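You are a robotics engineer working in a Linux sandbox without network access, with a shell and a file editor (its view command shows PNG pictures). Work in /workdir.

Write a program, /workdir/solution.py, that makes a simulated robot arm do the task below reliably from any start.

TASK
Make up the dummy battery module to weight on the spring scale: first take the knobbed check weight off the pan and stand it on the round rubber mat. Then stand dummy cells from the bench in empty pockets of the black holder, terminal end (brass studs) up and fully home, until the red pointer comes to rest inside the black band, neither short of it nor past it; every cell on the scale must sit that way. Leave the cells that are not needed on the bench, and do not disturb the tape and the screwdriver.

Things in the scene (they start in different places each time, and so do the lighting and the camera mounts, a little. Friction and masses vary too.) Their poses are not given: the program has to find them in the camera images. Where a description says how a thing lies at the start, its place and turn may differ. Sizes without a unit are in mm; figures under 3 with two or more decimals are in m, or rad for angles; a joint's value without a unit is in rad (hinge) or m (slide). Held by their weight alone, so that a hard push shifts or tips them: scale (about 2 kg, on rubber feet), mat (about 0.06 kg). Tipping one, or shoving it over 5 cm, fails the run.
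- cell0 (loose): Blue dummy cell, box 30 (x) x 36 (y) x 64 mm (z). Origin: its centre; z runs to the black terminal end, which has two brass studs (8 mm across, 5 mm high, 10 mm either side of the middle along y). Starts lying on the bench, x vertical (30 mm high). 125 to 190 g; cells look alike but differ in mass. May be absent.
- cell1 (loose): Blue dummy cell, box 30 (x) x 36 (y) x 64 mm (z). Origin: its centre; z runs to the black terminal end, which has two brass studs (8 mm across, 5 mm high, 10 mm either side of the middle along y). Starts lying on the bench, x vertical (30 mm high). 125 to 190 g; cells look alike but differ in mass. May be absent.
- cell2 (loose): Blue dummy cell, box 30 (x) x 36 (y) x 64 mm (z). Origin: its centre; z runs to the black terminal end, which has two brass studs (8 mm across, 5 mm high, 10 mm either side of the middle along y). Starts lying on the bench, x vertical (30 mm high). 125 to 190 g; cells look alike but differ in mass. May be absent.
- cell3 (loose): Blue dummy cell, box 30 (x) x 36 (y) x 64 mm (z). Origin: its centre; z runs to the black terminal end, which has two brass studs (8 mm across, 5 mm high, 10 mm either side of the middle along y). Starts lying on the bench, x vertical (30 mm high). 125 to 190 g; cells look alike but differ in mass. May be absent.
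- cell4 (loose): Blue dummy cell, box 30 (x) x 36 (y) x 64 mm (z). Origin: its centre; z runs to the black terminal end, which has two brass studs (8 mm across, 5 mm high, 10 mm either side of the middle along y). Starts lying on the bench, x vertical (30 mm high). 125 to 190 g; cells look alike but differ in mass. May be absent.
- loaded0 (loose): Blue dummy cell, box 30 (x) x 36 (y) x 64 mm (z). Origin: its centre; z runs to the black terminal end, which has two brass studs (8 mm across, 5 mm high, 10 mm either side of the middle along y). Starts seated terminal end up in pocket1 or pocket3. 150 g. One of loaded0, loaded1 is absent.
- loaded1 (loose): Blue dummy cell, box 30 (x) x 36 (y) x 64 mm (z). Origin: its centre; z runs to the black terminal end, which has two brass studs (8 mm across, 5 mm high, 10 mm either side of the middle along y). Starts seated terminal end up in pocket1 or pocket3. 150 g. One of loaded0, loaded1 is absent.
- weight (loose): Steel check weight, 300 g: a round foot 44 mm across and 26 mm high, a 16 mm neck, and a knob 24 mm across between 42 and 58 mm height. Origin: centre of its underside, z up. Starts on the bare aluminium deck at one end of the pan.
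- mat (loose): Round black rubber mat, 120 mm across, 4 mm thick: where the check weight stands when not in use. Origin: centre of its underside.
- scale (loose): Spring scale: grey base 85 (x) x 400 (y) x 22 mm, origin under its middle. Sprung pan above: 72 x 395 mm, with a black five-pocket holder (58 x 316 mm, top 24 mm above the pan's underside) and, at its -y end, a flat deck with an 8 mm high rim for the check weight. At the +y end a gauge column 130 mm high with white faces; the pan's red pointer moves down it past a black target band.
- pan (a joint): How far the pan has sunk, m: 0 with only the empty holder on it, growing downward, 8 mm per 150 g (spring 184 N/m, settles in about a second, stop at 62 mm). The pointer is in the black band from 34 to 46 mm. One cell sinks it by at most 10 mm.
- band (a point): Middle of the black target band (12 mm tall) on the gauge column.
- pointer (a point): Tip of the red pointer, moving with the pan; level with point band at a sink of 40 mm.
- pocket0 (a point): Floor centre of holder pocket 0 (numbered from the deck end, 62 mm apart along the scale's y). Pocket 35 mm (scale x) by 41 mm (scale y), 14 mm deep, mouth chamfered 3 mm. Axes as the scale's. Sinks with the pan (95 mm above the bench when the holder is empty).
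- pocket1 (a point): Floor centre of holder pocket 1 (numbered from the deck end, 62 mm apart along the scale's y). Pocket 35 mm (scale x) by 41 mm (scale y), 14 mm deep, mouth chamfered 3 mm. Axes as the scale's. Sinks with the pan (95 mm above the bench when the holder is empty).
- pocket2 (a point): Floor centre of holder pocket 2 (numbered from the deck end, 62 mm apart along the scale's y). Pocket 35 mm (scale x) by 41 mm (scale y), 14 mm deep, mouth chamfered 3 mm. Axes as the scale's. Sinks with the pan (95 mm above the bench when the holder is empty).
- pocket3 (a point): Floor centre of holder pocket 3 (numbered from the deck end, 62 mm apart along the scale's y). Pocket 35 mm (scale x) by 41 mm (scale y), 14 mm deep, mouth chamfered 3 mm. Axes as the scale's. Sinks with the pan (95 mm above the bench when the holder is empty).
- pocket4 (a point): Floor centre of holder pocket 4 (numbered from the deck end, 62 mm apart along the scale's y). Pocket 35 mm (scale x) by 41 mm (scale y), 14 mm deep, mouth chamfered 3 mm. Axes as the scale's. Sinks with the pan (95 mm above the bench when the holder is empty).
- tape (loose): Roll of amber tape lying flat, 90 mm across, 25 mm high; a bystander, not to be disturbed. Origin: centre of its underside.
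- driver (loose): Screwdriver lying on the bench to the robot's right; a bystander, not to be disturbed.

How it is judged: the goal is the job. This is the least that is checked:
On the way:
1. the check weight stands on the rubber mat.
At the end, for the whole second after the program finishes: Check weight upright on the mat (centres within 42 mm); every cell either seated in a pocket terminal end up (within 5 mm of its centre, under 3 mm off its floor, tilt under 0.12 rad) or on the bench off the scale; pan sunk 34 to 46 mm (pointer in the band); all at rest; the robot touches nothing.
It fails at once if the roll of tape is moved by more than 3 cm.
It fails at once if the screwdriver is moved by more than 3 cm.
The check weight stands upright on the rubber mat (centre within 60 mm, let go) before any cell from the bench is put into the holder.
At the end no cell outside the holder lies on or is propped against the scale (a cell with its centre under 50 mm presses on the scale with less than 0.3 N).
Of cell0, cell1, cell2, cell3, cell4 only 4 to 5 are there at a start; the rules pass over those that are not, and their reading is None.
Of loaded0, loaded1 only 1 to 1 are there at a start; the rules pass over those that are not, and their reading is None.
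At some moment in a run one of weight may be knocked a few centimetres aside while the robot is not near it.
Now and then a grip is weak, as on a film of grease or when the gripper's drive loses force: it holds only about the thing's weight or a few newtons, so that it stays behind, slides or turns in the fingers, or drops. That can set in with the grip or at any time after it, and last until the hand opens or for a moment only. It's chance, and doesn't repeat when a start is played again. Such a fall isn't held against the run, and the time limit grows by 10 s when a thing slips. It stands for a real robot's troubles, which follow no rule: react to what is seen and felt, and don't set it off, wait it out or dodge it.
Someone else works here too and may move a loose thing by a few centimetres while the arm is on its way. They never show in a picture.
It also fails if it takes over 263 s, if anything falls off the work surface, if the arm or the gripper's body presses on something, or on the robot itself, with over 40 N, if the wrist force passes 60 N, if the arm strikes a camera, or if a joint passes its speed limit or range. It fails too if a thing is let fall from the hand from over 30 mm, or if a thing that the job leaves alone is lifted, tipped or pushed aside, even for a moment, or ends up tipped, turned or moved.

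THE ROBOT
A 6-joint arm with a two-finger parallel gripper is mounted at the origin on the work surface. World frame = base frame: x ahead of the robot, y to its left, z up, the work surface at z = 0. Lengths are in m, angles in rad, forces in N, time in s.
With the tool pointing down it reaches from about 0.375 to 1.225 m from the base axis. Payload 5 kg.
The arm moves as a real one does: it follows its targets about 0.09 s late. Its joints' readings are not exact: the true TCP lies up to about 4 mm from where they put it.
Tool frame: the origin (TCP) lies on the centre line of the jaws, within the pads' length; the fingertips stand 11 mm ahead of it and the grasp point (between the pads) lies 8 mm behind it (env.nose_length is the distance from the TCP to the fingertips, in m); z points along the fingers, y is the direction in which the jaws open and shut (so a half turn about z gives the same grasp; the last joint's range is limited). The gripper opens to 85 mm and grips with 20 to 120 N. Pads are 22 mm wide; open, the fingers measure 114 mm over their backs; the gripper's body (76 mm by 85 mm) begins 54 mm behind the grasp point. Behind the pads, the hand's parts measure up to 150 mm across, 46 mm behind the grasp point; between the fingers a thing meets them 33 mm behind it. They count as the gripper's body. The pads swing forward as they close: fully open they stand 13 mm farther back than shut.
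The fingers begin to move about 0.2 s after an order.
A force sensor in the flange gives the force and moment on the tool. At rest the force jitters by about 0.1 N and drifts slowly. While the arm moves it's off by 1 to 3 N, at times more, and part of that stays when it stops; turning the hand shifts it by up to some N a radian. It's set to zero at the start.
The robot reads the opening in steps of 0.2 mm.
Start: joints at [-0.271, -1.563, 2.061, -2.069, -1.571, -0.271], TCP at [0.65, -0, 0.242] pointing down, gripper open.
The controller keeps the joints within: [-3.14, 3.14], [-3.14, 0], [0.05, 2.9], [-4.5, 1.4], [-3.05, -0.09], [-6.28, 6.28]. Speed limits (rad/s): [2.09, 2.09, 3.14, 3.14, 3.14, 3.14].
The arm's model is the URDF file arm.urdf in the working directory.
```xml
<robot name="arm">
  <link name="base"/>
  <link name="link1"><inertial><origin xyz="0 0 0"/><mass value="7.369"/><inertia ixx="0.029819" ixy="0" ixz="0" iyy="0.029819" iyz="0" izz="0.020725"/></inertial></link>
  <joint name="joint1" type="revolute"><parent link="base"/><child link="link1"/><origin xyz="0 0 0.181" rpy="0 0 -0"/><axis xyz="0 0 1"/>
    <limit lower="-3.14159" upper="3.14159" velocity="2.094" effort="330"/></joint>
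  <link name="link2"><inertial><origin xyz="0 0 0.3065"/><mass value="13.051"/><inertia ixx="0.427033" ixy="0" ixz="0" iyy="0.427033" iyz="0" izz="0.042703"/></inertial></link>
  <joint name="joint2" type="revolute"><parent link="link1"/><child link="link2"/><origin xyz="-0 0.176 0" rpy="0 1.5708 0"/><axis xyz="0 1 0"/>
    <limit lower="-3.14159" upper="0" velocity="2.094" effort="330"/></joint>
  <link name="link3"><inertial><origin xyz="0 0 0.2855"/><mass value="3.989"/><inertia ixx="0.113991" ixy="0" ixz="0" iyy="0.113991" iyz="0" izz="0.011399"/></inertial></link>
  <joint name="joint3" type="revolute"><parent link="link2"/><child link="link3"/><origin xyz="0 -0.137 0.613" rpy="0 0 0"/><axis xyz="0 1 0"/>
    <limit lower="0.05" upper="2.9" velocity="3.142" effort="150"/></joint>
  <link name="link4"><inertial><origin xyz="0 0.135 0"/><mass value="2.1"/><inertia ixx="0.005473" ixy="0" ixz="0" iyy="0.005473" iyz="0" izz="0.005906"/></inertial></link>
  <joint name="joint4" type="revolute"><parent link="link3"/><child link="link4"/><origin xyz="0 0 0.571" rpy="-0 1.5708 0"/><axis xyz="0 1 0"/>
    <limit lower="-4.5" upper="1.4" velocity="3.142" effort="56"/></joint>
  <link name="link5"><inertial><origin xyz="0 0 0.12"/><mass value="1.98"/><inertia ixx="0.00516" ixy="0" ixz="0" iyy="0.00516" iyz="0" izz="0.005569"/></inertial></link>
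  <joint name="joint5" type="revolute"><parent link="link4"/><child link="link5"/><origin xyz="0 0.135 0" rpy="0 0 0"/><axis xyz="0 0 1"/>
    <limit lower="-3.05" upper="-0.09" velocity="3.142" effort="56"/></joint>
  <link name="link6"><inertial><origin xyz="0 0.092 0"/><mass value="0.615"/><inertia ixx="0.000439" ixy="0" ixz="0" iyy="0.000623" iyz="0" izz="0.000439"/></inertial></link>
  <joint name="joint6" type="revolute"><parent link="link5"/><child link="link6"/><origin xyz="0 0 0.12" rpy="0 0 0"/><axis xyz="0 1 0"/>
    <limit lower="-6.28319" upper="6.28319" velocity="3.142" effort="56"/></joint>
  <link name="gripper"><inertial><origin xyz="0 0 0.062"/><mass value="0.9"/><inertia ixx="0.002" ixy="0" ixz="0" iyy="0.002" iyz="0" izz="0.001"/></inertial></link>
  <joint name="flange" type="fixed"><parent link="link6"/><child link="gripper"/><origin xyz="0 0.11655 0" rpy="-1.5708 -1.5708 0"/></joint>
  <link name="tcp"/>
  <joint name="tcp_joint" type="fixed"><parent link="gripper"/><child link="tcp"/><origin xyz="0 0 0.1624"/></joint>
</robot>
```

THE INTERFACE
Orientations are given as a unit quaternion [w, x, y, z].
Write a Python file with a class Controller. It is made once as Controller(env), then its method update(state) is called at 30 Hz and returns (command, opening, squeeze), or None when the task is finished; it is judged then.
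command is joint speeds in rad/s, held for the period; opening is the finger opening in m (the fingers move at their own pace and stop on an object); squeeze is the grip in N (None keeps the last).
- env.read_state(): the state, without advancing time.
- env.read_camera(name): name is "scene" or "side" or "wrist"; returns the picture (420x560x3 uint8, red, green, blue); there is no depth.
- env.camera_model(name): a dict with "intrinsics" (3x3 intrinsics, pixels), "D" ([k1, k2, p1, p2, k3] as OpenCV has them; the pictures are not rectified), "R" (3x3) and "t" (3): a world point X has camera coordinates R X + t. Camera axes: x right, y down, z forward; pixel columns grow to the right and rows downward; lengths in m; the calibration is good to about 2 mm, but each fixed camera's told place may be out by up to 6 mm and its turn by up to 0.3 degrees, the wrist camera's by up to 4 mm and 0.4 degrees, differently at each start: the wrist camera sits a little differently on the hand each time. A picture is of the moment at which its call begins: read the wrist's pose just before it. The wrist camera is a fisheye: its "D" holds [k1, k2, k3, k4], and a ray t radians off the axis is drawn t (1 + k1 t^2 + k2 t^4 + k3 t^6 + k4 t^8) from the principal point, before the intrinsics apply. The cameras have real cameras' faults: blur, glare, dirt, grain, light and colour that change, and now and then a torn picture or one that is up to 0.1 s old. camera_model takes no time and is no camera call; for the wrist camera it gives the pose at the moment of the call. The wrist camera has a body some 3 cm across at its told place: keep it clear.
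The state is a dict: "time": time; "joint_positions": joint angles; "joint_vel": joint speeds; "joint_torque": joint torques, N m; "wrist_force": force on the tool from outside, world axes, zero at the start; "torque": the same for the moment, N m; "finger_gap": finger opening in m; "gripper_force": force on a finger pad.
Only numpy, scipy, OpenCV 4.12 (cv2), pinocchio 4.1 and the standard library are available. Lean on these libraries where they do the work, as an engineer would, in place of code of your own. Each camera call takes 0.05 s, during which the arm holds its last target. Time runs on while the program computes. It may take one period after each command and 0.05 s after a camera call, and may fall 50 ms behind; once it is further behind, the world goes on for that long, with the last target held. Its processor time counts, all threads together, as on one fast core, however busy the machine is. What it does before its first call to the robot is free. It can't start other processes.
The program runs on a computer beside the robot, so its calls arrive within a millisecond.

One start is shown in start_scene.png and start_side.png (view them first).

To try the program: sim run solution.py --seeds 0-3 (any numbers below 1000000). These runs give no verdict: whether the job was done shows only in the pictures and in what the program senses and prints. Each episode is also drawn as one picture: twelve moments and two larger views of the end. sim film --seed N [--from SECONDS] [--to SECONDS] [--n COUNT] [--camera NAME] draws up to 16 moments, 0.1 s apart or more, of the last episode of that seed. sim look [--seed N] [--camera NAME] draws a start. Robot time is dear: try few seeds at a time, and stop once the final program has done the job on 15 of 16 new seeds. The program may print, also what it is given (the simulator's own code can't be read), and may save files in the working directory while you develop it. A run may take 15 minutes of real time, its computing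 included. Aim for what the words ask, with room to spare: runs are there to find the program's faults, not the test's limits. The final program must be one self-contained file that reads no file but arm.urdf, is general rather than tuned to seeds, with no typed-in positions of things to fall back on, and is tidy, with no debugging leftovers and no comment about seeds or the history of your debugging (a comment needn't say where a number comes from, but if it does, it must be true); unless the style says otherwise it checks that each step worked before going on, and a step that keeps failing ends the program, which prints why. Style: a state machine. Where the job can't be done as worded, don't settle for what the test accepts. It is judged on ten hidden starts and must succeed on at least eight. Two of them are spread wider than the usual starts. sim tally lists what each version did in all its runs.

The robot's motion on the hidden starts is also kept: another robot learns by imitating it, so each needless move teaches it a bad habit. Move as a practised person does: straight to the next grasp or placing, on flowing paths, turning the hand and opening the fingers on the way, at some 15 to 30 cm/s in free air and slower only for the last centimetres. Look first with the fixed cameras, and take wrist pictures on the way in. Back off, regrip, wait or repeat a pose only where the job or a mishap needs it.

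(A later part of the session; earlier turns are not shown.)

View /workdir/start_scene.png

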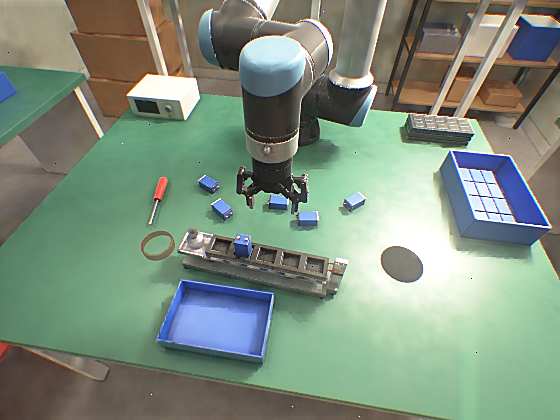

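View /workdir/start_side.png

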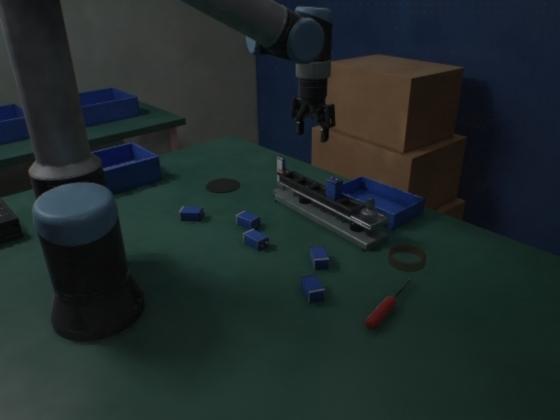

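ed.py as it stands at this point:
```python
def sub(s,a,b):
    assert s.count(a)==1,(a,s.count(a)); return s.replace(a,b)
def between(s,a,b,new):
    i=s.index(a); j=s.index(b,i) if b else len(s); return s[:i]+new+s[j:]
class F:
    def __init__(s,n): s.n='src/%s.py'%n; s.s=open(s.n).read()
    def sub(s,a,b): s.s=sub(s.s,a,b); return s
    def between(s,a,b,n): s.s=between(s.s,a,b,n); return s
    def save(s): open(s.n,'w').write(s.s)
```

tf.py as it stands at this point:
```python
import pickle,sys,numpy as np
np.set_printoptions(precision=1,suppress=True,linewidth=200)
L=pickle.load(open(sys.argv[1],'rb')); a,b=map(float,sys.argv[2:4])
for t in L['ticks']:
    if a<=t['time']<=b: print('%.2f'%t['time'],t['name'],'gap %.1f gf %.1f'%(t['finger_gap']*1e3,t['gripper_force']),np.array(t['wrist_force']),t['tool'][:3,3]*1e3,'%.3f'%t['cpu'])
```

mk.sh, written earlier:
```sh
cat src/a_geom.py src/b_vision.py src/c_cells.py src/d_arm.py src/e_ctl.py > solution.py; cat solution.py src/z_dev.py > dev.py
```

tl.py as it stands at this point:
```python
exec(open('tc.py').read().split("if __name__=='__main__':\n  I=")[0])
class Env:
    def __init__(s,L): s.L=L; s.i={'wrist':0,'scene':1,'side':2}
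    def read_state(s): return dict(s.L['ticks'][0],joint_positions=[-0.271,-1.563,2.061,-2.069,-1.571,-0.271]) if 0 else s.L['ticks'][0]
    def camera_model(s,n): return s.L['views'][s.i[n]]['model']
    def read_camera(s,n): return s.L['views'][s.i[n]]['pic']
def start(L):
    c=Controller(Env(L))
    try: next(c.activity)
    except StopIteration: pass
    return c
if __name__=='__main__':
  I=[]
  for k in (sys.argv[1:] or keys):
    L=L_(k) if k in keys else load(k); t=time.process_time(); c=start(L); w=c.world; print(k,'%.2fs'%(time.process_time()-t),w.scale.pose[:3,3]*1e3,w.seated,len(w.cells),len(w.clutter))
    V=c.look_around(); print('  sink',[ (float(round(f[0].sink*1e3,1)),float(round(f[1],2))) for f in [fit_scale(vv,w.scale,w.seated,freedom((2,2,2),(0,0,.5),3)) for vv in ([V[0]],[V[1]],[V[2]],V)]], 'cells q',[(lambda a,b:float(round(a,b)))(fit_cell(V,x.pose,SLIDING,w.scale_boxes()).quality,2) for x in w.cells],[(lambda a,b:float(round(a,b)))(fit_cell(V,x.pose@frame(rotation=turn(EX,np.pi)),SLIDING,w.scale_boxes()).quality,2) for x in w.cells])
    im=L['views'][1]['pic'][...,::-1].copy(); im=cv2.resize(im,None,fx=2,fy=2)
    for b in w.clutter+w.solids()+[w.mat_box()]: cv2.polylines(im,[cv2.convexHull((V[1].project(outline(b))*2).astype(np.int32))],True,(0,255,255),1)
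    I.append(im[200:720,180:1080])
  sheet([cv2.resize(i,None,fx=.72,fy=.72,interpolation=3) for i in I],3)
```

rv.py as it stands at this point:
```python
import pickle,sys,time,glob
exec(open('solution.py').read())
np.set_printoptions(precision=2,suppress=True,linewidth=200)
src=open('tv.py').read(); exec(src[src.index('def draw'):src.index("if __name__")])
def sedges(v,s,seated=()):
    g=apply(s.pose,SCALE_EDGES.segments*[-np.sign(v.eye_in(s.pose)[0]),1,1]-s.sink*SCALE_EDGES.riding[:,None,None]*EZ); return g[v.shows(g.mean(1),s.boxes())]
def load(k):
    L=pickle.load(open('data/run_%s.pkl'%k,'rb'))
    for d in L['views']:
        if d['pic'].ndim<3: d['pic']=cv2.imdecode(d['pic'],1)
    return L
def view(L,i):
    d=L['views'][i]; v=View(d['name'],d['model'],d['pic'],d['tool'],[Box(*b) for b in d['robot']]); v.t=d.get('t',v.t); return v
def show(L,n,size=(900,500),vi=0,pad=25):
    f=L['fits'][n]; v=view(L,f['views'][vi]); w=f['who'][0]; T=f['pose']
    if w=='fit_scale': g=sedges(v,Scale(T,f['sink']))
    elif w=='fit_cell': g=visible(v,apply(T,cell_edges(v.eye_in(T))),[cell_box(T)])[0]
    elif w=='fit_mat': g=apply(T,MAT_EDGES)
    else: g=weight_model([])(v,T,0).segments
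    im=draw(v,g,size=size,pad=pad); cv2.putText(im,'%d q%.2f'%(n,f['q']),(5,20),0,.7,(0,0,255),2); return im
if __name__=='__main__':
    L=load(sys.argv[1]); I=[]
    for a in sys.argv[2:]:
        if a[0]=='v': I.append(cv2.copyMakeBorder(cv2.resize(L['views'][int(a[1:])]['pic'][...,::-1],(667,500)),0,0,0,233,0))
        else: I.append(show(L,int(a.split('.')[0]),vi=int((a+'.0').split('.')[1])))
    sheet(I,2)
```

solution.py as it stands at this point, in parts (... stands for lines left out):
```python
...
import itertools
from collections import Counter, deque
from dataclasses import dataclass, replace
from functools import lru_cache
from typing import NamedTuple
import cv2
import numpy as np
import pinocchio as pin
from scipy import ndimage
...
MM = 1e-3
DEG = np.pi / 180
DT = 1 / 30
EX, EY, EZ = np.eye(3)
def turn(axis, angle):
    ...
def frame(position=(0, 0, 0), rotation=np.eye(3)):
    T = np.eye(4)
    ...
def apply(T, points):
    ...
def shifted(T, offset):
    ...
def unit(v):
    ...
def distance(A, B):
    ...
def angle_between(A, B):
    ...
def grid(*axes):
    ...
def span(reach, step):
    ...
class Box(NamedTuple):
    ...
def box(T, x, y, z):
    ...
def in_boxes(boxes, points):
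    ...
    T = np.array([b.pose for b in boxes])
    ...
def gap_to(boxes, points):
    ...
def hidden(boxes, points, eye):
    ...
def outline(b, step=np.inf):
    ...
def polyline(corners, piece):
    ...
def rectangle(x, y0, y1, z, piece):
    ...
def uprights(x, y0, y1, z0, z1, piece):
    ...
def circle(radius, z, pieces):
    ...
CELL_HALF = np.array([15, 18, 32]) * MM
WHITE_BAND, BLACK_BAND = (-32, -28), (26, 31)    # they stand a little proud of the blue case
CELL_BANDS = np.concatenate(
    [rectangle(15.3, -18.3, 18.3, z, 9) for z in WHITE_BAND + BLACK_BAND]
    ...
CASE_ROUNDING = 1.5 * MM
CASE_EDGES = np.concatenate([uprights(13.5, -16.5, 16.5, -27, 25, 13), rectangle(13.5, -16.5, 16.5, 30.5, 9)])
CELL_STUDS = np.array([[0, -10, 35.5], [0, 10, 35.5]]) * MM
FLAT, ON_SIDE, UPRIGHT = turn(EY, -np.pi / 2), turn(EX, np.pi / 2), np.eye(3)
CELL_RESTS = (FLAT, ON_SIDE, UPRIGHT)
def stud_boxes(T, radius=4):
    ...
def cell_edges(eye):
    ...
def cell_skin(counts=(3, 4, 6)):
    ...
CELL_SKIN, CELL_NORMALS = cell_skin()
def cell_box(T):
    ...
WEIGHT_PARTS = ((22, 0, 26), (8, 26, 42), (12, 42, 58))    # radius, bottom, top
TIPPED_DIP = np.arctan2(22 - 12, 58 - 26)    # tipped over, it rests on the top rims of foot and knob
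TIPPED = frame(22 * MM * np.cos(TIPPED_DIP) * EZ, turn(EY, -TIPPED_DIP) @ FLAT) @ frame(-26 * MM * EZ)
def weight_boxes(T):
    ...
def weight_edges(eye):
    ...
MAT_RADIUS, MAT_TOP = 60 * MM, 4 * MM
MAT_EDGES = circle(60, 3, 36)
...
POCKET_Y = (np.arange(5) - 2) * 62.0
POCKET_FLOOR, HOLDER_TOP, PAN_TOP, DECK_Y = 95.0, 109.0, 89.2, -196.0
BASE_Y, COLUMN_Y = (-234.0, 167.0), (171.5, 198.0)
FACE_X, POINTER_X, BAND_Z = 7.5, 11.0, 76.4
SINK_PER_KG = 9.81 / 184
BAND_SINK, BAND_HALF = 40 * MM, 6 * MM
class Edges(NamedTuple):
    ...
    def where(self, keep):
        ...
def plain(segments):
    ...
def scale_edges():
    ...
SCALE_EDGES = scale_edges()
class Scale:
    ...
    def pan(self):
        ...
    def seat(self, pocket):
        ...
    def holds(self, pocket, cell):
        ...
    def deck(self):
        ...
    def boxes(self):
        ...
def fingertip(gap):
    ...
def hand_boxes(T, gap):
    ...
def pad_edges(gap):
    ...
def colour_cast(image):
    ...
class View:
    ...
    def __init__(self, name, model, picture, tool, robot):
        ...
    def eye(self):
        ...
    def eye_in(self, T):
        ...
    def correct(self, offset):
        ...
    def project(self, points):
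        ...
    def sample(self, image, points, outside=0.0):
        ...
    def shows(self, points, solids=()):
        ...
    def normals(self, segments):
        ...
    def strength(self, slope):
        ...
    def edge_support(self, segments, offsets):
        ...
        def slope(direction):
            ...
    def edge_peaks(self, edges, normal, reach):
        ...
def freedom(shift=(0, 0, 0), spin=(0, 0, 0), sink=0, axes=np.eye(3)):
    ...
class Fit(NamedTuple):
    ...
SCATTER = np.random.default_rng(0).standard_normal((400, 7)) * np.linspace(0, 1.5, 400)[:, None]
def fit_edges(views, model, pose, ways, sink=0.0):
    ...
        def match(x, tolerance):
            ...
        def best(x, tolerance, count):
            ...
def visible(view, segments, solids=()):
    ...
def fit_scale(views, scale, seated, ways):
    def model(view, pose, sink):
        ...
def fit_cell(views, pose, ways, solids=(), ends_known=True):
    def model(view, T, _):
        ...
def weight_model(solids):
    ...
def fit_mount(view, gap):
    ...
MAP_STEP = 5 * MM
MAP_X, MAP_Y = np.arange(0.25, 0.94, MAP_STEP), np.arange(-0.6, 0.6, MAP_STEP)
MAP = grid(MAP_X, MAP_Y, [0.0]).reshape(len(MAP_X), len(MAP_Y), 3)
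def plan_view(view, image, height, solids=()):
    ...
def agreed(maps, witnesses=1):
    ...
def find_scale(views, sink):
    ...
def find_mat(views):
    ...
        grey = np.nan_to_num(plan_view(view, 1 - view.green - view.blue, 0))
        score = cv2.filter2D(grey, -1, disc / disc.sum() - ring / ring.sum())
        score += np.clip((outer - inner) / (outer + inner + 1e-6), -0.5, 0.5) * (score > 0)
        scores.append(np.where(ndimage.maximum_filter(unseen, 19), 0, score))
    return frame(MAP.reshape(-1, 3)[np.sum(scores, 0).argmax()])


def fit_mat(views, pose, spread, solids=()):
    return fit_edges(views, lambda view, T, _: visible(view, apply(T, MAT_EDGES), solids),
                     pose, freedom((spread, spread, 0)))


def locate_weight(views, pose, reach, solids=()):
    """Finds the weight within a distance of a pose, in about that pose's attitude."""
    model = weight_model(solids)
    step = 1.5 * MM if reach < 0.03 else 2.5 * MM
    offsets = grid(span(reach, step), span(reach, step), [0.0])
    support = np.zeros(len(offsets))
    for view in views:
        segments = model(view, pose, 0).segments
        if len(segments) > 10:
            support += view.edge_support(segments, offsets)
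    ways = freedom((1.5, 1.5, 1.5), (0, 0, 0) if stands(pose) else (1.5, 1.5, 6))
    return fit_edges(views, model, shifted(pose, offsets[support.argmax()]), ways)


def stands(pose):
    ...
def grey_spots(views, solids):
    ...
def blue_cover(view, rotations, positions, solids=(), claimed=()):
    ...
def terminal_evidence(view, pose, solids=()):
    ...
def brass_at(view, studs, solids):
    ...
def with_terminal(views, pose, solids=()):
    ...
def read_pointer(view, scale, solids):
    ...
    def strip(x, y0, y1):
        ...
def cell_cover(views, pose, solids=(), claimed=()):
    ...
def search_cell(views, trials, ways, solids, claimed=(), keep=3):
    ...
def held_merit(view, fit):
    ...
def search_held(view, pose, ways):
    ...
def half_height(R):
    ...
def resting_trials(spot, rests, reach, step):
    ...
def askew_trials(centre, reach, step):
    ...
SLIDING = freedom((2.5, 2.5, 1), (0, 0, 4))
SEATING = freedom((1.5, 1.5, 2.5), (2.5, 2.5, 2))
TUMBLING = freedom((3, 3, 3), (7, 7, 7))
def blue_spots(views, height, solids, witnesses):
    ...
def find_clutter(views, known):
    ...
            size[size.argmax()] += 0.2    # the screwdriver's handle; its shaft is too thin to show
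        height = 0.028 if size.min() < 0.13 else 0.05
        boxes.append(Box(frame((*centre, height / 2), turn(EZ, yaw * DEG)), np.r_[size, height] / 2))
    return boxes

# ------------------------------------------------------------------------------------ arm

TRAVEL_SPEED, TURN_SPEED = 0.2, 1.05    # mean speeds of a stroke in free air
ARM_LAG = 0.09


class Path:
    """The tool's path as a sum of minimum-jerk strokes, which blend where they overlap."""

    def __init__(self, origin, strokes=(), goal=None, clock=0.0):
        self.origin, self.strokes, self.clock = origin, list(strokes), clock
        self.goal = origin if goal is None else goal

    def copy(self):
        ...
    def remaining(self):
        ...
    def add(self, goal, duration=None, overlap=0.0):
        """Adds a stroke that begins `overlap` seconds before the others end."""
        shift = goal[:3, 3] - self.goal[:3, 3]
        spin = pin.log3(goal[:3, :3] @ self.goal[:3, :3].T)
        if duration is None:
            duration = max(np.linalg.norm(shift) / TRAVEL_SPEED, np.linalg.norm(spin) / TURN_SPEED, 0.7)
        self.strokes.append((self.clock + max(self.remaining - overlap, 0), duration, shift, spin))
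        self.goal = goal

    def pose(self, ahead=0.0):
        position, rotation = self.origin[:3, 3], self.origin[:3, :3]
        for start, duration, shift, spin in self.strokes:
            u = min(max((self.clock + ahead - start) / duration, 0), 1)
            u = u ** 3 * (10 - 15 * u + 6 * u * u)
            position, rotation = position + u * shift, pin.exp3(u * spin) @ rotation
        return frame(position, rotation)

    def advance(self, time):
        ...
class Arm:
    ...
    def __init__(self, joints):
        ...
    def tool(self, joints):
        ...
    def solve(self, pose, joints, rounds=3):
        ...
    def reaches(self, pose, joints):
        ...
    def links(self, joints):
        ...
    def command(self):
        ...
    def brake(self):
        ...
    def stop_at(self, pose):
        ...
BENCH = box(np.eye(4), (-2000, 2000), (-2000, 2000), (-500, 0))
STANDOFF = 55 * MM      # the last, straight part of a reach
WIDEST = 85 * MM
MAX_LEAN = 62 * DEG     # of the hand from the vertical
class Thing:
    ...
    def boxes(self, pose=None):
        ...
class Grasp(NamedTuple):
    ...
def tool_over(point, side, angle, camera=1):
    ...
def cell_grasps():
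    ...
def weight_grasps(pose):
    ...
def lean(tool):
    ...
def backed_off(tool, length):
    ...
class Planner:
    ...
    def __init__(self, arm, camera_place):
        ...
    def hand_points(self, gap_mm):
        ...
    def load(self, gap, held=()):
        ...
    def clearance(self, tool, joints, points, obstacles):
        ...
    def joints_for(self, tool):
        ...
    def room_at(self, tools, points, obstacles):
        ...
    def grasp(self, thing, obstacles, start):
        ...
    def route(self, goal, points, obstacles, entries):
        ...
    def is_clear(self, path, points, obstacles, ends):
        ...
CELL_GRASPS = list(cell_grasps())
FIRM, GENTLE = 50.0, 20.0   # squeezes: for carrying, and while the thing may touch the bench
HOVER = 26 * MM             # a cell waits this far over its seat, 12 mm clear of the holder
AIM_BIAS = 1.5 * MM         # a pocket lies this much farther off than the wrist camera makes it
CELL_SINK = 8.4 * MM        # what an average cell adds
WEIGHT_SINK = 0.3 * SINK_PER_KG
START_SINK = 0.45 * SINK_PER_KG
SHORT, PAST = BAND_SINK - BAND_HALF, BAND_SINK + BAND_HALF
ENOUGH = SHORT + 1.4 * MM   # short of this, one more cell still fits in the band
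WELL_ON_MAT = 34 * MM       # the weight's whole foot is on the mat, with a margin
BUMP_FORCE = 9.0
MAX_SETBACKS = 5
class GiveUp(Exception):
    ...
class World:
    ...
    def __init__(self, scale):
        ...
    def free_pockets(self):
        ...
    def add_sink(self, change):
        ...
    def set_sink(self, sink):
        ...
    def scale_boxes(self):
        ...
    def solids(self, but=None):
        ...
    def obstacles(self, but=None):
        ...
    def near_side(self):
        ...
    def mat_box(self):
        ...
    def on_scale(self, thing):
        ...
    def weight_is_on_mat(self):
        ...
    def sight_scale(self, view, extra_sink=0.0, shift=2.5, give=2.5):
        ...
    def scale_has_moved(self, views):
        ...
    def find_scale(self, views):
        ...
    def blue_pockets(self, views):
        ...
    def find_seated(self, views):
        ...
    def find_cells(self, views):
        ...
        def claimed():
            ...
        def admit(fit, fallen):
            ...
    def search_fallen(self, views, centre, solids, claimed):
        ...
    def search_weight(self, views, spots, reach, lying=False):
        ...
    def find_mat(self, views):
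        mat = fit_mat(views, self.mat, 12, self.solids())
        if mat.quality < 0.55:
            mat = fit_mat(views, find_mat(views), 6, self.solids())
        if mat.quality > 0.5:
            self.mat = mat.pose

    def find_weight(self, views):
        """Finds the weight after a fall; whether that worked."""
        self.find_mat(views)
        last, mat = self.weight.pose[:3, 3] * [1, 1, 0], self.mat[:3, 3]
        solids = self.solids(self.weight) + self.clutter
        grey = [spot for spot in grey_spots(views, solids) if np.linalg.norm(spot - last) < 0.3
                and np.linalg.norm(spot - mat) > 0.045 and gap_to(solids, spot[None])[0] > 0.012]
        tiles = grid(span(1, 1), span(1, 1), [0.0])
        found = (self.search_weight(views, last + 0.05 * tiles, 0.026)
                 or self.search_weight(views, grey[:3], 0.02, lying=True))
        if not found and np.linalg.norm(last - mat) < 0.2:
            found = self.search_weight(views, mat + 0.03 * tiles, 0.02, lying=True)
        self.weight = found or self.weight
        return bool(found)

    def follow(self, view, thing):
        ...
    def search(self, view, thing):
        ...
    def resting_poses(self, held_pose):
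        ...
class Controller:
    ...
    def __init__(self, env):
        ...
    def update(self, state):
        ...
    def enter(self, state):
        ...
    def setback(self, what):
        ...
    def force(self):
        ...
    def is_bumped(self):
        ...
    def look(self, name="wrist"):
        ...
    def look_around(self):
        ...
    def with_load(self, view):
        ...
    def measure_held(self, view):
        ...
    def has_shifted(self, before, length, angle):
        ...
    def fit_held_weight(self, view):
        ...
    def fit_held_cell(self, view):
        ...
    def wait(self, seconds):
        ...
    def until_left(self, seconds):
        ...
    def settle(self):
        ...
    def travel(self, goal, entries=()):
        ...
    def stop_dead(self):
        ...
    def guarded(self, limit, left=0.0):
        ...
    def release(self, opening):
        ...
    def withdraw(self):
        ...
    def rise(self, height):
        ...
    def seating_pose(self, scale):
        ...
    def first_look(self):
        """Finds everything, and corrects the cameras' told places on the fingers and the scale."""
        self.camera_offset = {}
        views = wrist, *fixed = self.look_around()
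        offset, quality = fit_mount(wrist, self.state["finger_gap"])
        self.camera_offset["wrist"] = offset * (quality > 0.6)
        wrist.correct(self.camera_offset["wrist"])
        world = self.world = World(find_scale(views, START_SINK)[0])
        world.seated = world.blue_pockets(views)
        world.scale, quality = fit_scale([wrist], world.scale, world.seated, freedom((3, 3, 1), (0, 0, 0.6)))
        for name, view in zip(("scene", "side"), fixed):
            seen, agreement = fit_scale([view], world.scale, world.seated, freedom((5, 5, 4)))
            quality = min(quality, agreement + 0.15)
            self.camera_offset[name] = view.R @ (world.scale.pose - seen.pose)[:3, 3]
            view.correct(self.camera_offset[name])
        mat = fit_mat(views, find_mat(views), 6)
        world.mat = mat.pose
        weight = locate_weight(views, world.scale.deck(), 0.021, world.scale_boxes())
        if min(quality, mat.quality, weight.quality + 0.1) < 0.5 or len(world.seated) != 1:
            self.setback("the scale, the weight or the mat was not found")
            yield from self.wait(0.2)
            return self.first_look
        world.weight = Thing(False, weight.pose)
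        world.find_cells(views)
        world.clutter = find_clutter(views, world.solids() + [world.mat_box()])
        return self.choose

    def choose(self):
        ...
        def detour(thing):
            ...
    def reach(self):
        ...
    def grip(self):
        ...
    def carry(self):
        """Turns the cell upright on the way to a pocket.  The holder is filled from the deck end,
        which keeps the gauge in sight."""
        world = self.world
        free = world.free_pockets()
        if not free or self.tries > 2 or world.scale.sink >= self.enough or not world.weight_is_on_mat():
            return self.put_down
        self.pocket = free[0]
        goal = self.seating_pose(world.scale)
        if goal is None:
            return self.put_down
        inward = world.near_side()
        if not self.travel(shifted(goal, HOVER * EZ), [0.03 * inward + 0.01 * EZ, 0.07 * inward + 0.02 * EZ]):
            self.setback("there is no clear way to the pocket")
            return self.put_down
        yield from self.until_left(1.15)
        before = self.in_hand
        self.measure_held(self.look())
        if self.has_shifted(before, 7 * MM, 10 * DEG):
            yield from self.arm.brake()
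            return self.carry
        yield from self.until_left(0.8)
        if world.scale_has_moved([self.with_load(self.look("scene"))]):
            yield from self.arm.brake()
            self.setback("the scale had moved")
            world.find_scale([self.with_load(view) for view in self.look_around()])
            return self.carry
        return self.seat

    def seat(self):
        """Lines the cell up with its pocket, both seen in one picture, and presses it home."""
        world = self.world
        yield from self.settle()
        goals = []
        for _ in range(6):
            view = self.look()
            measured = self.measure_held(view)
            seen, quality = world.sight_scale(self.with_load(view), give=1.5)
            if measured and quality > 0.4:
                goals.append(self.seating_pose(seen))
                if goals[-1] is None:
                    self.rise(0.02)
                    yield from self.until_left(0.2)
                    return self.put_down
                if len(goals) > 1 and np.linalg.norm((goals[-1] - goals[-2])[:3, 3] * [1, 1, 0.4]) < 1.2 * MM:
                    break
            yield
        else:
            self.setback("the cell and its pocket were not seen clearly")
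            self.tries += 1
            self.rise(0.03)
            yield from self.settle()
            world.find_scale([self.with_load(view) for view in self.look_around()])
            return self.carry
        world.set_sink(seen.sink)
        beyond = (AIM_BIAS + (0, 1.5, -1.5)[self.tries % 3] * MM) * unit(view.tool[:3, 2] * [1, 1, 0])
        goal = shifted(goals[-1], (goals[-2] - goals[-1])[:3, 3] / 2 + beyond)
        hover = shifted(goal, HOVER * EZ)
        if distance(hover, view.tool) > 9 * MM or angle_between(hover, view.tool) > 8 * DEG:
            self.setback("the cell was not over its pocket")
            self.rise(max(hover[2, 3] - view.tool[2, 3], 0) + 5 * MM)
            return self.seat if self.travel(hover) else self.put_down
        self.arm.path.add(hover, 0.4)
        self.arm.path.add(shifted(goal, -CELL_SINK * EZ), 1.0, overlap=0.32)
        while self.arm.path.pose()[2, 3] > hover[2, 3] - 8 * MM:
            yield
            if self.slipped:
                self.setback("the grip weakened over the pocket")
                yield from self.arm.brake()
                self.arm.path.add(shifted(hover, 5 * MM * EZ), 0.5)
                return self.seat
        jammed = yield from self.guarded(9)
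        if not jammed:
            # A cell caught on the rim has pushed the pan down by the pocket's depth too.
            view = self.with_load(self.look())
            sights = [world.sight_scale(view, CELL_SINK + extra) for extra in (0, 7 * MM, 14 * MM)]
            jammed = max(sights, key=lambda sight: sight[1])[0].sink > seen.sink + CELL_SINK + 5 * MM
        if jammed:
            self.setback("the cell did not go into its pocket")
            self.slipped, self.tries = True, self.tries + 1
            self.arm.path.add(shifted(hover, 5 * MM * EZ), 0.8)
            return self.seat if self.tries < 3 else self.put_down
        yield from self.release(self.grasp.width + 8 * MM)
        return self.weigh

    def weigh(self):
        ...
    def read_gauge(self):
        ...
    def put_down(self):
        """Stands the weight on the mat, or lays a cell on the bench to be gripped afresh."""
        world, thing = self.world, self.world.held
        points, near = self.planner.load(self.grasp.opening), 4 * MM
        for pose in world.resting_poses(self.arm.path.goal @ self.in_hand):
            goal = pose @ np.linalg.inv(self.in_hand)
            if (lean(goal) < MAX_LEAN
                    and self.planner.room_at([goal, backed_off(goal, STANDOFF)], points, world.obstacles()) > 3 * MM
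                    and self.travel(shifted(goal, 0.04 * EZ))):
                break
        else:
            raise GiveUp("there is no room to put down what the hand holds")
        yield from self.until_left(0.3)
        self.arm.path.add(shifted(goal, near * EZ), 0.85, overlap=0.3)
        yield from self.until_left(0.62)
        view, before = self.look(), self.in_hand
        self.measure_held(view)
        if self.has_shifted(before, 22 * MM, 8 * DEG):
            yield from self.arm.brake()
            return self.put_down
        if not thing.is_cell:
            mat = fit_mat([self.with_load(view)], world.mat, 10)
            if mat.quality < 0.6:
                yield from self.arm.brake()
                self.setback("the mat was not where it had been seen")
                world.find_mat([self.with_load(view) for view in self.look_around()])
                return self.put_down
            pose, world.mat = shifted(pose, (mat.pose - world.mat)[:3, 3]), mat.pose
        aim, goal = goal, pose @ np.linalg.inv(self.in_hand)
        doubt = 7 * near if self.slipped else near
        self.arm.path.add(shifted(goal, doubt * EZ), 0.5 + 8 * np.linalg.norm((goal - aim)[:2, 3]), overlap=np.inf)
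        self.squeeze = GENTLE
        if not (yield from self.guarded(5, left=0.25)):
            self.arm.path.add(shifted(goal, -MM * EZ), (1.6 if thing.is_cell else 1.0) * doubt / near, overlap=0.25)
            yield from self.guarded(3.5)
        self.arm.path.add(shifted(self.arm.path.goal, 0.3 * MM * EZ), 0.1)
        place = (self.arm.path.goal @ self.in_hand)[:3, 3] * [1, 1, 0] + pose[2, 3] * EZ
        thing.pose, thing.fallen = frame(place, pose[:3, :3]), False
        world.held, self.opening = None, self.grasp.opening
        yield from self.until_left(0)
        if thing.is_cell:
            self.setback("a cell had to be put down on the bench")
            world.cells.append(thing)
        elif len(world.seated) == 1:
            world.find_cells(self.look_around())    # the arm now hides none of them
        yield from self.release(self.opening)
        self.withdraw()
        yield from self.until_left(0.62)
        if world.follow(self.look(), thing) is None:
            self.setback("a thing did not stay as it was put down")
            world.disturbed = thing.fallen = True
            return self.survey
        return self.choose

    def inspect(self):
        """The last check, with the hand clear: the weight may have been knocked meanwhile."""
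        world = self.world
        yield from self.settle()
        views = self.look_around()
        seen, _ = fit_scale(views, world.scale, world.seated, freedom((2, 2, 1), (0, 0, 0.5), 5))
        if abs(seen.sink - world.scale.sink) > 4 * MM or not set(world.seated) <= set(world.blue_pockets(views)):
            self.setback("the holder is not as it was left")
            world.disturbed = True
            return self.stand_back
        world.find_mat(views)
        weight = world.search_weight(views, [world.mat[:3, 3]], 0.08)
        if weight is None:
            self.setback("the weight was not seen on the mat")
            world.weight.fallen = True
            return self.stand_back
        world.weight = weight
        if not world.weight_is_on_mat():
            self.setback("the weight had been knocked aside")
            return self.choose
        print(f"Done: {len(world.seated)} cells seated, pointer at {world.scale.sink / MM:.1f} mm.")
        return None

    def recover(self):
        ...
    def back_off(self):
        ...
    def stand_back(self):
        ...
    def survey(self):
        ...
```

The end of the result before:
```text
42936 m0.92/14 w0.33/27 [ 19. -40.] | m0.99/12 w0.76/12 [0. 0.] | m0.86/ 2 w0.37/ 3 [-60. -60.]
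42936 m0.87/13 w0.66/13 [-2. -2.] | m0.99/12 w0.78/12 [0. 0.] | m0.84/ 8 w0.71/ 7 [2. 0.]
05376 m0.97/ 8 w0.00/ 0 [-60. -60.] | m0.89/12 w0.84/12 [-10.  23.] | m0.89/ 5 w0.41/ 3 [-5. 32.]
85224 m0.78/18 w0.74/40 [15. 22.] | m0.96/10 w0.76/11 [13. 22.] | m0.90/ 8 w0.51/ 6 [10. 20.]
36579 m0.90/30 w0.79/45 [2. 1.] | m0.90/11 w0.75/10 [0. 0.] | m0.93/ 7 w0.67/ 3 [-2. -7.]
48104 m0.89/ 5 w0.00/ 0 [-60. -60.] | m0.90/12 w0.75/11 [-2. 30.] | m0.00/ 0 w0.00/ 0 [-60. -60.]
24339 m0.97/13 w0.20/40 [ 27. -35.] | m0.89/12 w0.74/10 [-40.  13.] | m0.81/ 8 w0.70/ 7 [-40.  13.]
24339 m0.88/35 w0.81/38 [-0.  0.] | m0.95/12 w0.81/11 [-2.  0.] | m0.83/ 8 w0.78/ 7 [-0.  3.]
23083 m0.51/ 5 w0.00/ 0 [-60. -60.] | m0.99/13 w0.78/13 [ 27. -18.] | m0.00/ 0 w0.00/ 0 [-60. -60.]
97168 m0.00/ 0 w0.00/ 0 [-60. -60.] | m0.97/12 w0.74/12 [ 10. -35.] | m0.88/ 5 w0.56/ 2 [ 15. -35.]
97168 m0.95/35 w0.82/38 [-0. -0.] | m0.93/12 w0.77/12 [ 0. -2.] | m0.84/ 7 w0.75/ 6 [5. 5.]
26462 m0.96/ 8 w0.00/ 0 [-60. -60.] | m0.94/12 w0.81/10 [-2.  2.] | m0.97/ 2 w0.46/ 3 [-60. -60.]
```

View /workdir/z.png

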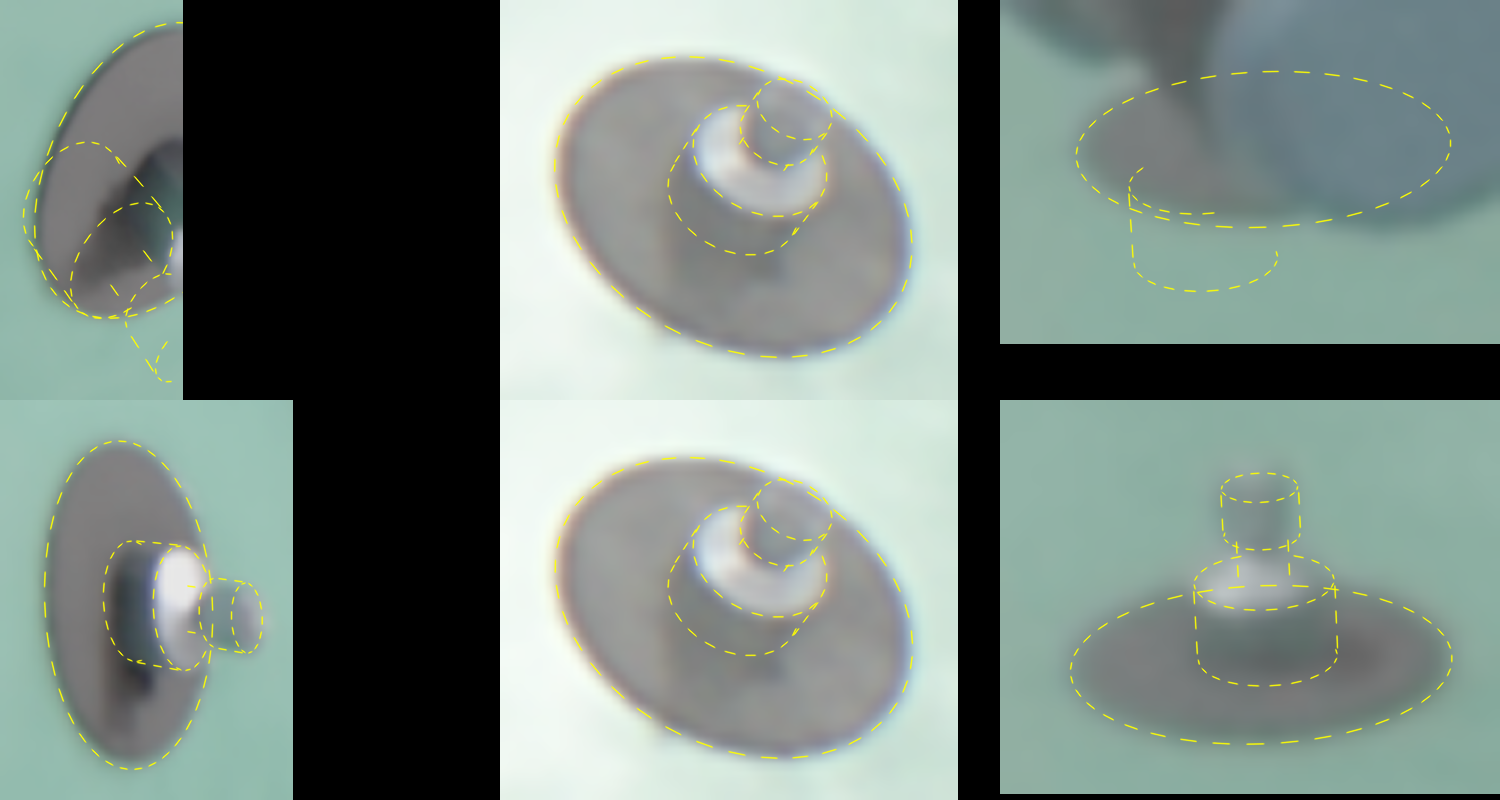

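```bash
cd /workdir && cat > p19.py <<'E'
from ed import *
b=F('b_vision')
b.between("def fit_mat(","def locate_weight",'''def fit_mat(views, pose, solids=()):
    """The mat near a pose or, failing that, a few centimetres from it."""
    fits = []
    for offset in sorted(grid(span(0.02, 0.02), span(0.02, 0.02), [0.0]), key=np.linalg.norm):
        fits.append(fit_edges(views, lambda view, T, _: visible(view, apply(T, MAT_EDGES), solids),
                              shifted(pose, offset), freedom((8, 8, 0))))
        if fits[-1].quality > 0.65:
            break
    return max(fits, key=lambda fit: fit.quality)


''').save()
e=F('e_ctl')
e.sub("fit_mat(views, self.mat, 12, self.solids())","fit_mat(views, self.mat, self.solids())").sub("find_mat(views), 6, self.solids())","find_mat(views), self.solids())").sub("find_mat(views), 6)","find_mat(views))").sub("world.mat, 10)","world.mat)")
e.sub("""    def find_weight(self, views):
        \"\"\"Finds the weight after a fall; whether that worked.\"\"\"
""",'''    def find_weight_at_mat(self, views):
        """Finds the mat and the weight standing on or by it; whether that worked.  Both are taken
        from the same picture, so that the camera's errors cancel."""
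        sights = []
        for view in views:
            mat = fit_mat([view], self.mat, self.solids(self.weight))
            weight = locate_weight([view], shifted(mat.pose, MAT_TOP * EZ), 0.07, self.solids(self.weight))
            if min(mat.quality, weight.quality) > 0.6 and min(mat.edges, weight.edges) > 6:
                sights.append((mat, weight))
        if sights:
            mat, weight = max(sights, key=lambda sight: sight[1].quality)
            self.mat, self.weight = mat.pose, Thing(False, weight.pose)
        return bool(sights)

    def find_weight(self, views):
        """Finds the weight after a fall; whether that worked."""
        if self.find_weight_at_mat(views):
            return True
''')
e.between("        world.find_mat(views)\n        weight = world.search_weight","            self.setback(\"the weight was not seen","        if not world.find_weight_at_mat(views):\n").sub("        world.weight = weight\n","").save()
E
python3 p19.py; sh mk.sh
cat > ti2.py <<'E'
exec(open('tl.py').read().split("if __name__=='__main__':\n  I=")[0])
for k in ['42936','05376','85224','36579','48104','24339']:
    L=load(k); F=[f for f in L['fits'] if 'inspect' in f['who'] and f['who'][0]=='fit_mat']; w=start(L).world; w.cells=[]; w.mat=[f for f in L['fits'] if f['who'][:2]==['fit_mat','put_down']][-1]['pose']
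    t=time.process_time(); print(k,w.find_weight_at_mat([view(L,i) for i in F[0]['views']]),distance(w.mat,w.weight.pose),time.process_time()-t, 'absent:',w.find_weight_at_mat([view(L,i) for i in range(3)]),[round(float(locate_weight([view(L,i)],shifted(w.mat,MAT_TOP*EZ),.07,w.solids(w.weight)).quality),2) for i in range(3)])
L=load('36579'); f=L['fits'][31]; t=time.process_time(); print(fit_mat([view(L,4)],f['p0'])[0::2],time.process_time()-t)
E
python3 ti2.py
cat > sp.py <<'E'
import pickle,sys,numpy as np,cv2,pinocchio as pin
L=pickle.load(open('data/run_%s.pkl'%sys.argv[1],'rb')); T=L['ticks']; t=np.array([x['time'] for x in T]); P=np.array([x['tool'][:3,3] for x in T]); dt=np.diff(t)
v=np.linalg.norm(np.diff(P,axis=0),axis=1)/dt; w=np.array([np.linalg.norm(pin.log3(a['tool'][:3,:3].T@b['tool'][:3,:3])) for a,b in zip(T,T[1:])])/dt
I=[]
for t0 in (0,22):
  im=np.full((450,1800,3),255,np.uint8); X=lambda s:((s-t0)*80+20)
  for y in range(5): cv2.line(im,(0,430-y*100),(1800,430-y*100),(220,220,220))
  for s,c in ((v*1000,(0,0,255)),(w*100,(255,0,0)),(P[1:,2]*1000,(0,150,0)),(np.array([x['finger_gap'] for x in T[1:]])*1000,(0,0,0))): cv2.polylines(im,[np.c_[X(t[1:]),430-s].astype(np.int32)],False,c,1,cv2.LINE_AA)
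  for a,b in zip(T,T[1:]):
    if a['name']!=b['name']: cv2.putText(im,b['name'],(int(X(b['time'])),15+15*(len(b['name'])%3)),0,.45,(0,0,0)); cv2.line(im,(int(X(b['time'])),0),(int(X(b['time'])),450),(200,200,200))
  I.append(im)
cv2.imwrite('z.png',np.vstack(I)); print('path',np.sum(v*dt),'turn',np.sum(w*dt),'still',np.sum(dt[(v<.005)&(w<.03)]))
E
python3 sp.py 05376
```

View /workdir/z.png

```text
42936 True 0.004006045722364331 0.236601222 absent: False [0.3, 0.4, 0.37]
05376 True 0.025460461191785893 0.18683114800000045 absent: False [0.52, 0.35, 0.34]
85224 True 0.02564922952373146 0.3400094429999996 absent: False [0.24, 0.25, 0.33]
36579 True 0.004153197933730726 0.3314210719999995 absent: False [0.0, 0.5, 0.37]
48104 True 0.03020538318538963 0.15771457399999989 absent: False [0.49, 0.53, 0.33]
24339 True 0.044068457471739875 0.2898860050000014 absent: False [0.0, 0.26, 0.32]
(array([[1.  , 0.  , 0.  , 0.5 ],
       [0.  , 1.  , 0.  , 0.35],
       [0.  , 0.  , 1.  , 0.  ],
       [0.  , 0.  , 0.  , 1.  ]]), np.float64(0.8549477174974692)) 0.007577548000000434
path 4.354429596812222 turn 15.624492547286724 still 7.016600000000005
```

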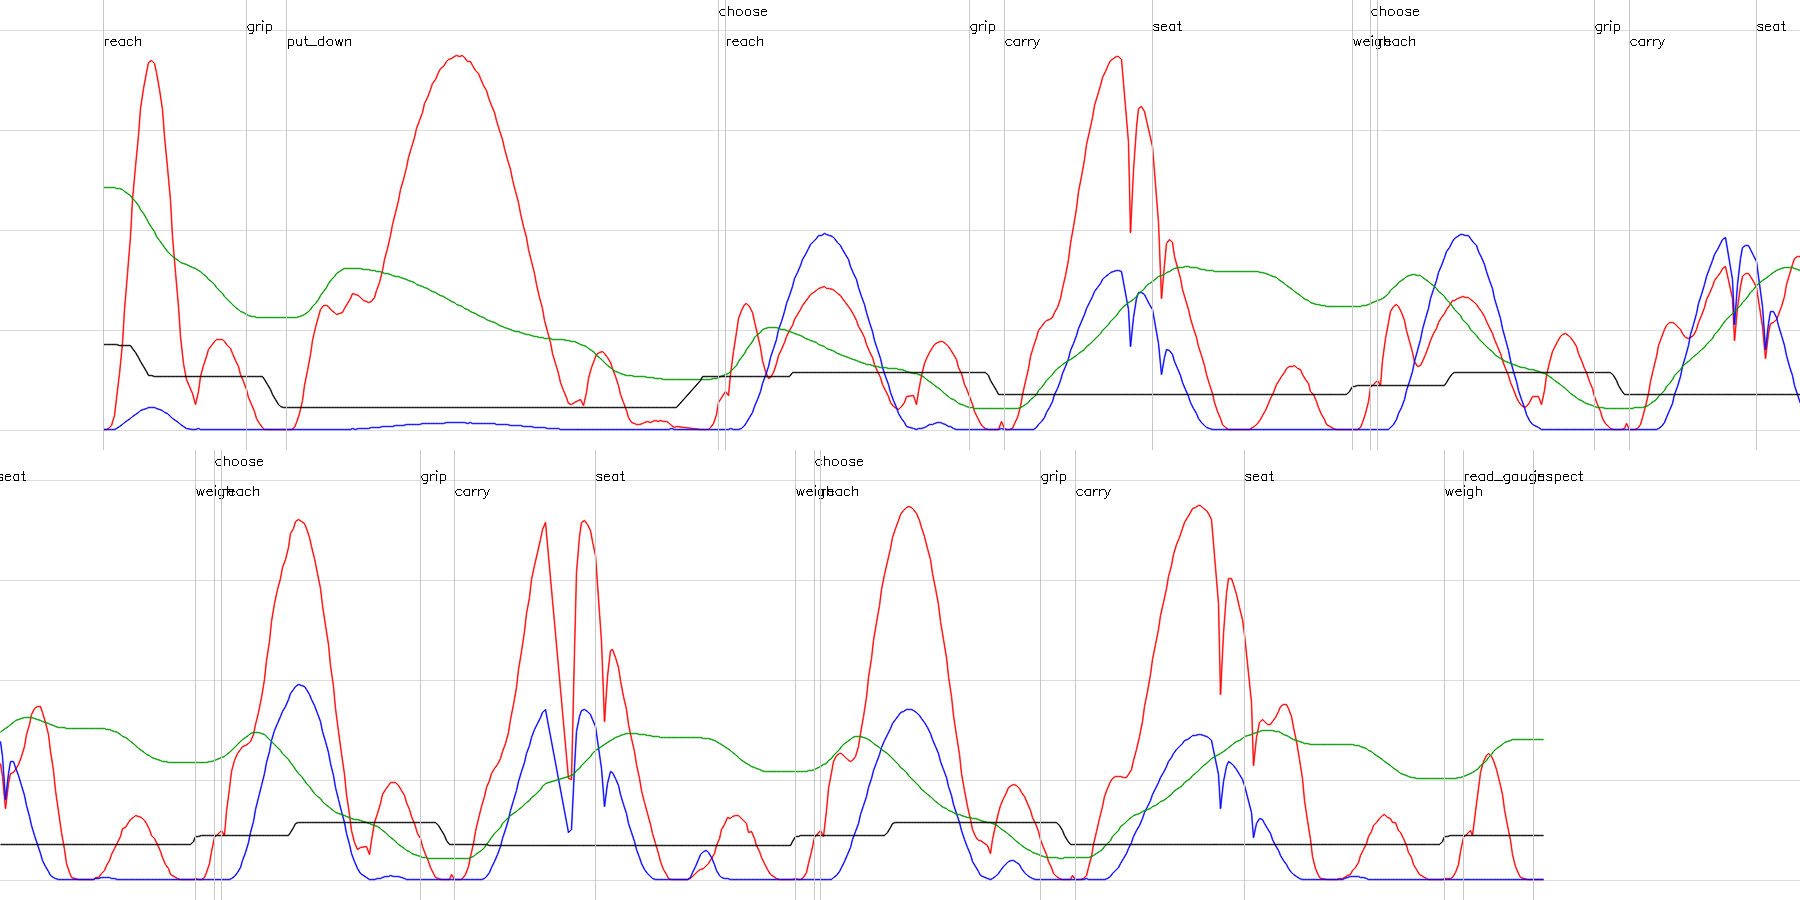

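```bash
cd /workdir && sed -n '/^ 2[89]\./,/^ 31/p' data/run_05376.txt | grep -v search_held | cut -c1-140; python3 tf.py data/run_05376.pkl 27.3 29.2 | awk 'NR%3==0'; cat > p20.py <<'E'
from ed import *
d=F('d_arm')
d.between("TRAVEL_SPEED, TURN_SPEED","ARM_LAG","TRAVEL_SPEED, TURN_SPEED = 0.28, 1.9    # top speeds in free air\nRAMP = 0.7    # a long stroke takes this long to reach its top speed\n")
d.sub("class Path:\n    \"\"\"The tool's path as a sum of minimum-jerk strokes, which blend where they overlap.\"\"\"",'''def progress(time, duration):
    """The share of a stroke done: minimum jerk, with a steady middle part if it is long."""
    ramps = min(duration, 2 * RAMP)
    steady = min(max(time - ramps / 2, 0), duration - ramps)
    u = min(max((time - steady) / ramps, 0), 1)
    rate = 1.875 / ramps
    return (u ** 3 * (10 - 15 * u + 6 * u * u) + rate * steady) / (1 + rate * (duration - ramps))


class Path:
    """The tool's path as a sum of smooth strokes, which blend where they overlap."""''')
d.sub("            duration = max(np.linalg.norm(shift) / TRAVEL_SPEED, np.linalg.norm(spin) / TURN_SPEED, 0.7)\n","""            flat_out = max(np.linalg.norm(shift) / TRAVEL_SPEED, np.linalg.norm(spin) / TURN_SPEED)
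            duration = max(min(1.875 * flat_out, flat_out + 2 * RAMP * (1 - 1 / 1.875)), 0.7)
""")
d.between("            u = min(max((self.clock + ahead","            position, rotation = position + u","            u = progress(self.clock + ahead - start, duration)\n").save()
e=F('e_ctl')
e.between("        inward = world.near_side()\n","            self.setback(\"there is no clear way to the pocket","""        hover, across = shifted(goal, HOVER * EZ), world.scale.pose[:3, 0]
        short = -0.04 * np.sign(across @ goal[:3, 2]) * across + 0.008 * EZ
        if not self.travel(shifted(hover, short), [0 * EZ, short]):
""")
e.sub("""        yield from self.until_left(1.15)
        before = self.in_hand
        self.measure_held(self.look())
""","""        yield from self.until_left(0.35)
        self.arm.path.add(hover, 0.8, overlap=0.35)
        yield from self.until_left(0.62)
        before = self.in_hand
        self.measure_held(self.look())
""").sub("        yield from self.until_left(0.8)\n        if world.scale_has_moved","        if world.scale_has_moved")
e.sub("unit(view.tool[:3, 2] * [1, 1, 0])","unit((goals[-1][:3, 3] - view.eye) * [1, 1, 0])")
e.save()
E
python3 p20.py; sh mk.sh; sim run dev.py --seeds 14-17
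```

```text
 28.57    fit#74 fit_cell/fit_held_cell [24] q=0.75 [499.  -83.2  78.4] d [ 2.3 -0.9 -5.4] 0.3deg 
 28.57    fit#75 fit_cell/fit_held_cell [24] q=0.91 [498.8 -83.6  80.8] d [ 2.1 -1.3 -3. ] 4.1deg 
 29.19    fit#132 fit_scale/scale_has_moved [25] q=0.84 [669.4  13.2   1.4] d [ 0.2  0.1 -0.2] 0.4deg sink 22.9
 29.19    fit#133 fit_scale/scale_has_moved [25] q=0.84 [669.4  13.2   1.4] d [ 0.2  0.2 -0.2] 0.5deg sink 22.9
 29.19 > seat seated [1, 0, 2] cells  
 30.14    fit#134 fit_cell/fit_held_cell [26] q=0.78 [680.6  73.8 131. ] d [-0.1 -0.   0. ] 0.1deg 
 30.14    fit#135 fit_cell/fit_held_cell [26] q=0.79 [680.5  73.9 131.1] d [-0.2 -0.   0.1] 0.1deg 
 30.14    fit#136 fit_scale/sight_scale [26] q=0.65 [668.3  13.4   1.1] d [-0.9  0.4 -0.5] 0.3deg sink 23.7
 30.23    fit#137 fit_cell/fit_held_cell [27] q=0.80 [680.6  73.8 131.1] d [ 0.  -0.   0.1] 0.1deg 
 30.23    fit#138 fit_cell/fit_held_cell [27] q=0.81 [680.5  73.8 131.1] d [-0.1 -0.   0.1] 0.5deg 
 30.23    fit#139 fit_scale/sight_scale [27] q=0.66 [668.3  13.5   1. ] d [-0.9  0.5 -0.7] 0.3deg sink 23.6
 31.38    fit#140 fit_scale/sight_scale [28] q=0.64 [667.9  13.6   1.5] d [-1.3  0.6 -0.2] 0.3deg sink 32.3
27.37 grip gap 35.7 gf 22.9 [ 3.8 -0.1 10.7] [ 411.  -191.9   21. ] 0.000
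27.47 carry gap 35.1 gf 49.8 [ 2.9 -0.4  4. ] [ 411.1 -192.    21.2] 0.000
27.57 carry gap 35.1 gf 49.8 [ 2.5 -0.7 -2.8] [ 411.  -191.9   21.4] 0.000
27.67 carry gap 35.1 gf 49.8 [ 2.2 -0.5 -3. ] [ 410.9 -191.8   23.8] 0.000
27.77 carry gap 35.1 gf 50.0 [ 2.1  0.3 -2.6] [ 410.9 -191.8   30. ] 0.000
27.87 carry gap 34.9 gf 55.1 [ 3.6 -0.7 -2.8] [ 411.5 -191.2   39.1] 0.000
27.97 carry gap 34.9 gf 55.1 [ 1.  -0.5 -2.9] [ 414.  -188.6   49.6] 0.000
28.07 carry gap 34.9 gf 55.2 [ 0.9 -0.9 -0.5] [ 419.5 -182.2   59.3] 0.000
28.17 carry gap 34.9 gf 55.2 [ 1.9 -0.9 -2.1] [ 428.7 -171.5   66.9] 0.000
28.27 carry gap 34.9 gf 55.2 [ 0.9 -0.1 -1.6] [ 441.8 -156.2   73. ] 0.000
28.37 carry gap 34.9 gf 55.2 [ 1.  -0.2 -2.4] [ 458.4 -136.6   79.6] 0.000
28.47 carry gap 34.9 gf 55.2 [ 0.2  1.4 -2.1] [ 478.2 -113.4   87.4] 0.000
28.57 carry gap 34.9 gf 55.2 [-0.5  1.2 -0.3] [500.1 -87.6  96.2] 0.293
28.93 carry gap 34.9 gf 55.2 [ 2.5 -3.1 -2.1] [525.7 -57.9 106.6] 0.000
29.02 carry gap 34.9 gf 55.2 [ 0.8  2.3 -1.2] [546.9 -33.2 114.8] 0.000
29.12 carry gap 34.9 gf 55.2 [-0.   4.2 -2.8] [568.7  -6.6 123.6] 0.000
seed 14: ran (41.87 s, 1.4 s of it while the program computed)
  peaks (forces smoothed over 0.04 s; joint_speed as a share of its limit): {'wrist_N': 9.64, 'joint_speed': 0.69}; upsets: ['weight knocked at 20.2 s']
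  printed:
    Done: 5 cells seated, pointer at 38.3 mm.
    log 57138
seed 15: ran (60.62 s, 1.68 s of it while the program computed)
  peaks (forces smoothed over 0.04 s; joint_speed as a share of its limit): {'wrist_N': 12.87, 'joint_speed': 0.69}; upsets: ['weight knocked at 29.6 s']
  printed:
    33.4 s: a cell had to be put down on the bench
    48.5 s: the cell did not go into its pocket
    52.3 s: the weight had been knocked aside
    Done: 5 cells seated, pointer at 42.4 mm.
    log 29609
seed 16: ran (43.42 s, 1.4 s of it while the program computed)
  peaks (forces smoothed over 0.04 s; joint_speed as a share of its limit): {'wrist_N': 10.32, 'joint_speed': 0.67}; upsets: ['mat was moved 20 mm at 5.4 s']
  printed:
    Done: 5 cells seated, pointer at 43.9 mm.
    log 45057
seed 17: ran (49.11 s, 1.56 s of it while the program computed)
  peaks (forces smoothed over 0.04 s; joint_speed as a share of its limit): {'wrist_N': 12.03, 'joint_speed': 0.59}; upsets: ['weight knocked at 20.2 s']
  printed:
    40.6 s: the weight had been knocked aside
    Done: 5 cells seated, pointer at 42.0 mm.
    log 08766
seed 14 drawn, picture: /workdir/pics/film_35_14.png
seed 15 drawn, picture: /workdir/pics/film_35_15.png
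seed 16 drawn, picture: /workdir/pics/film_35_16.png
seed 17 drawn, picture: /workdir/pics/film_35_17.png
4 run
```

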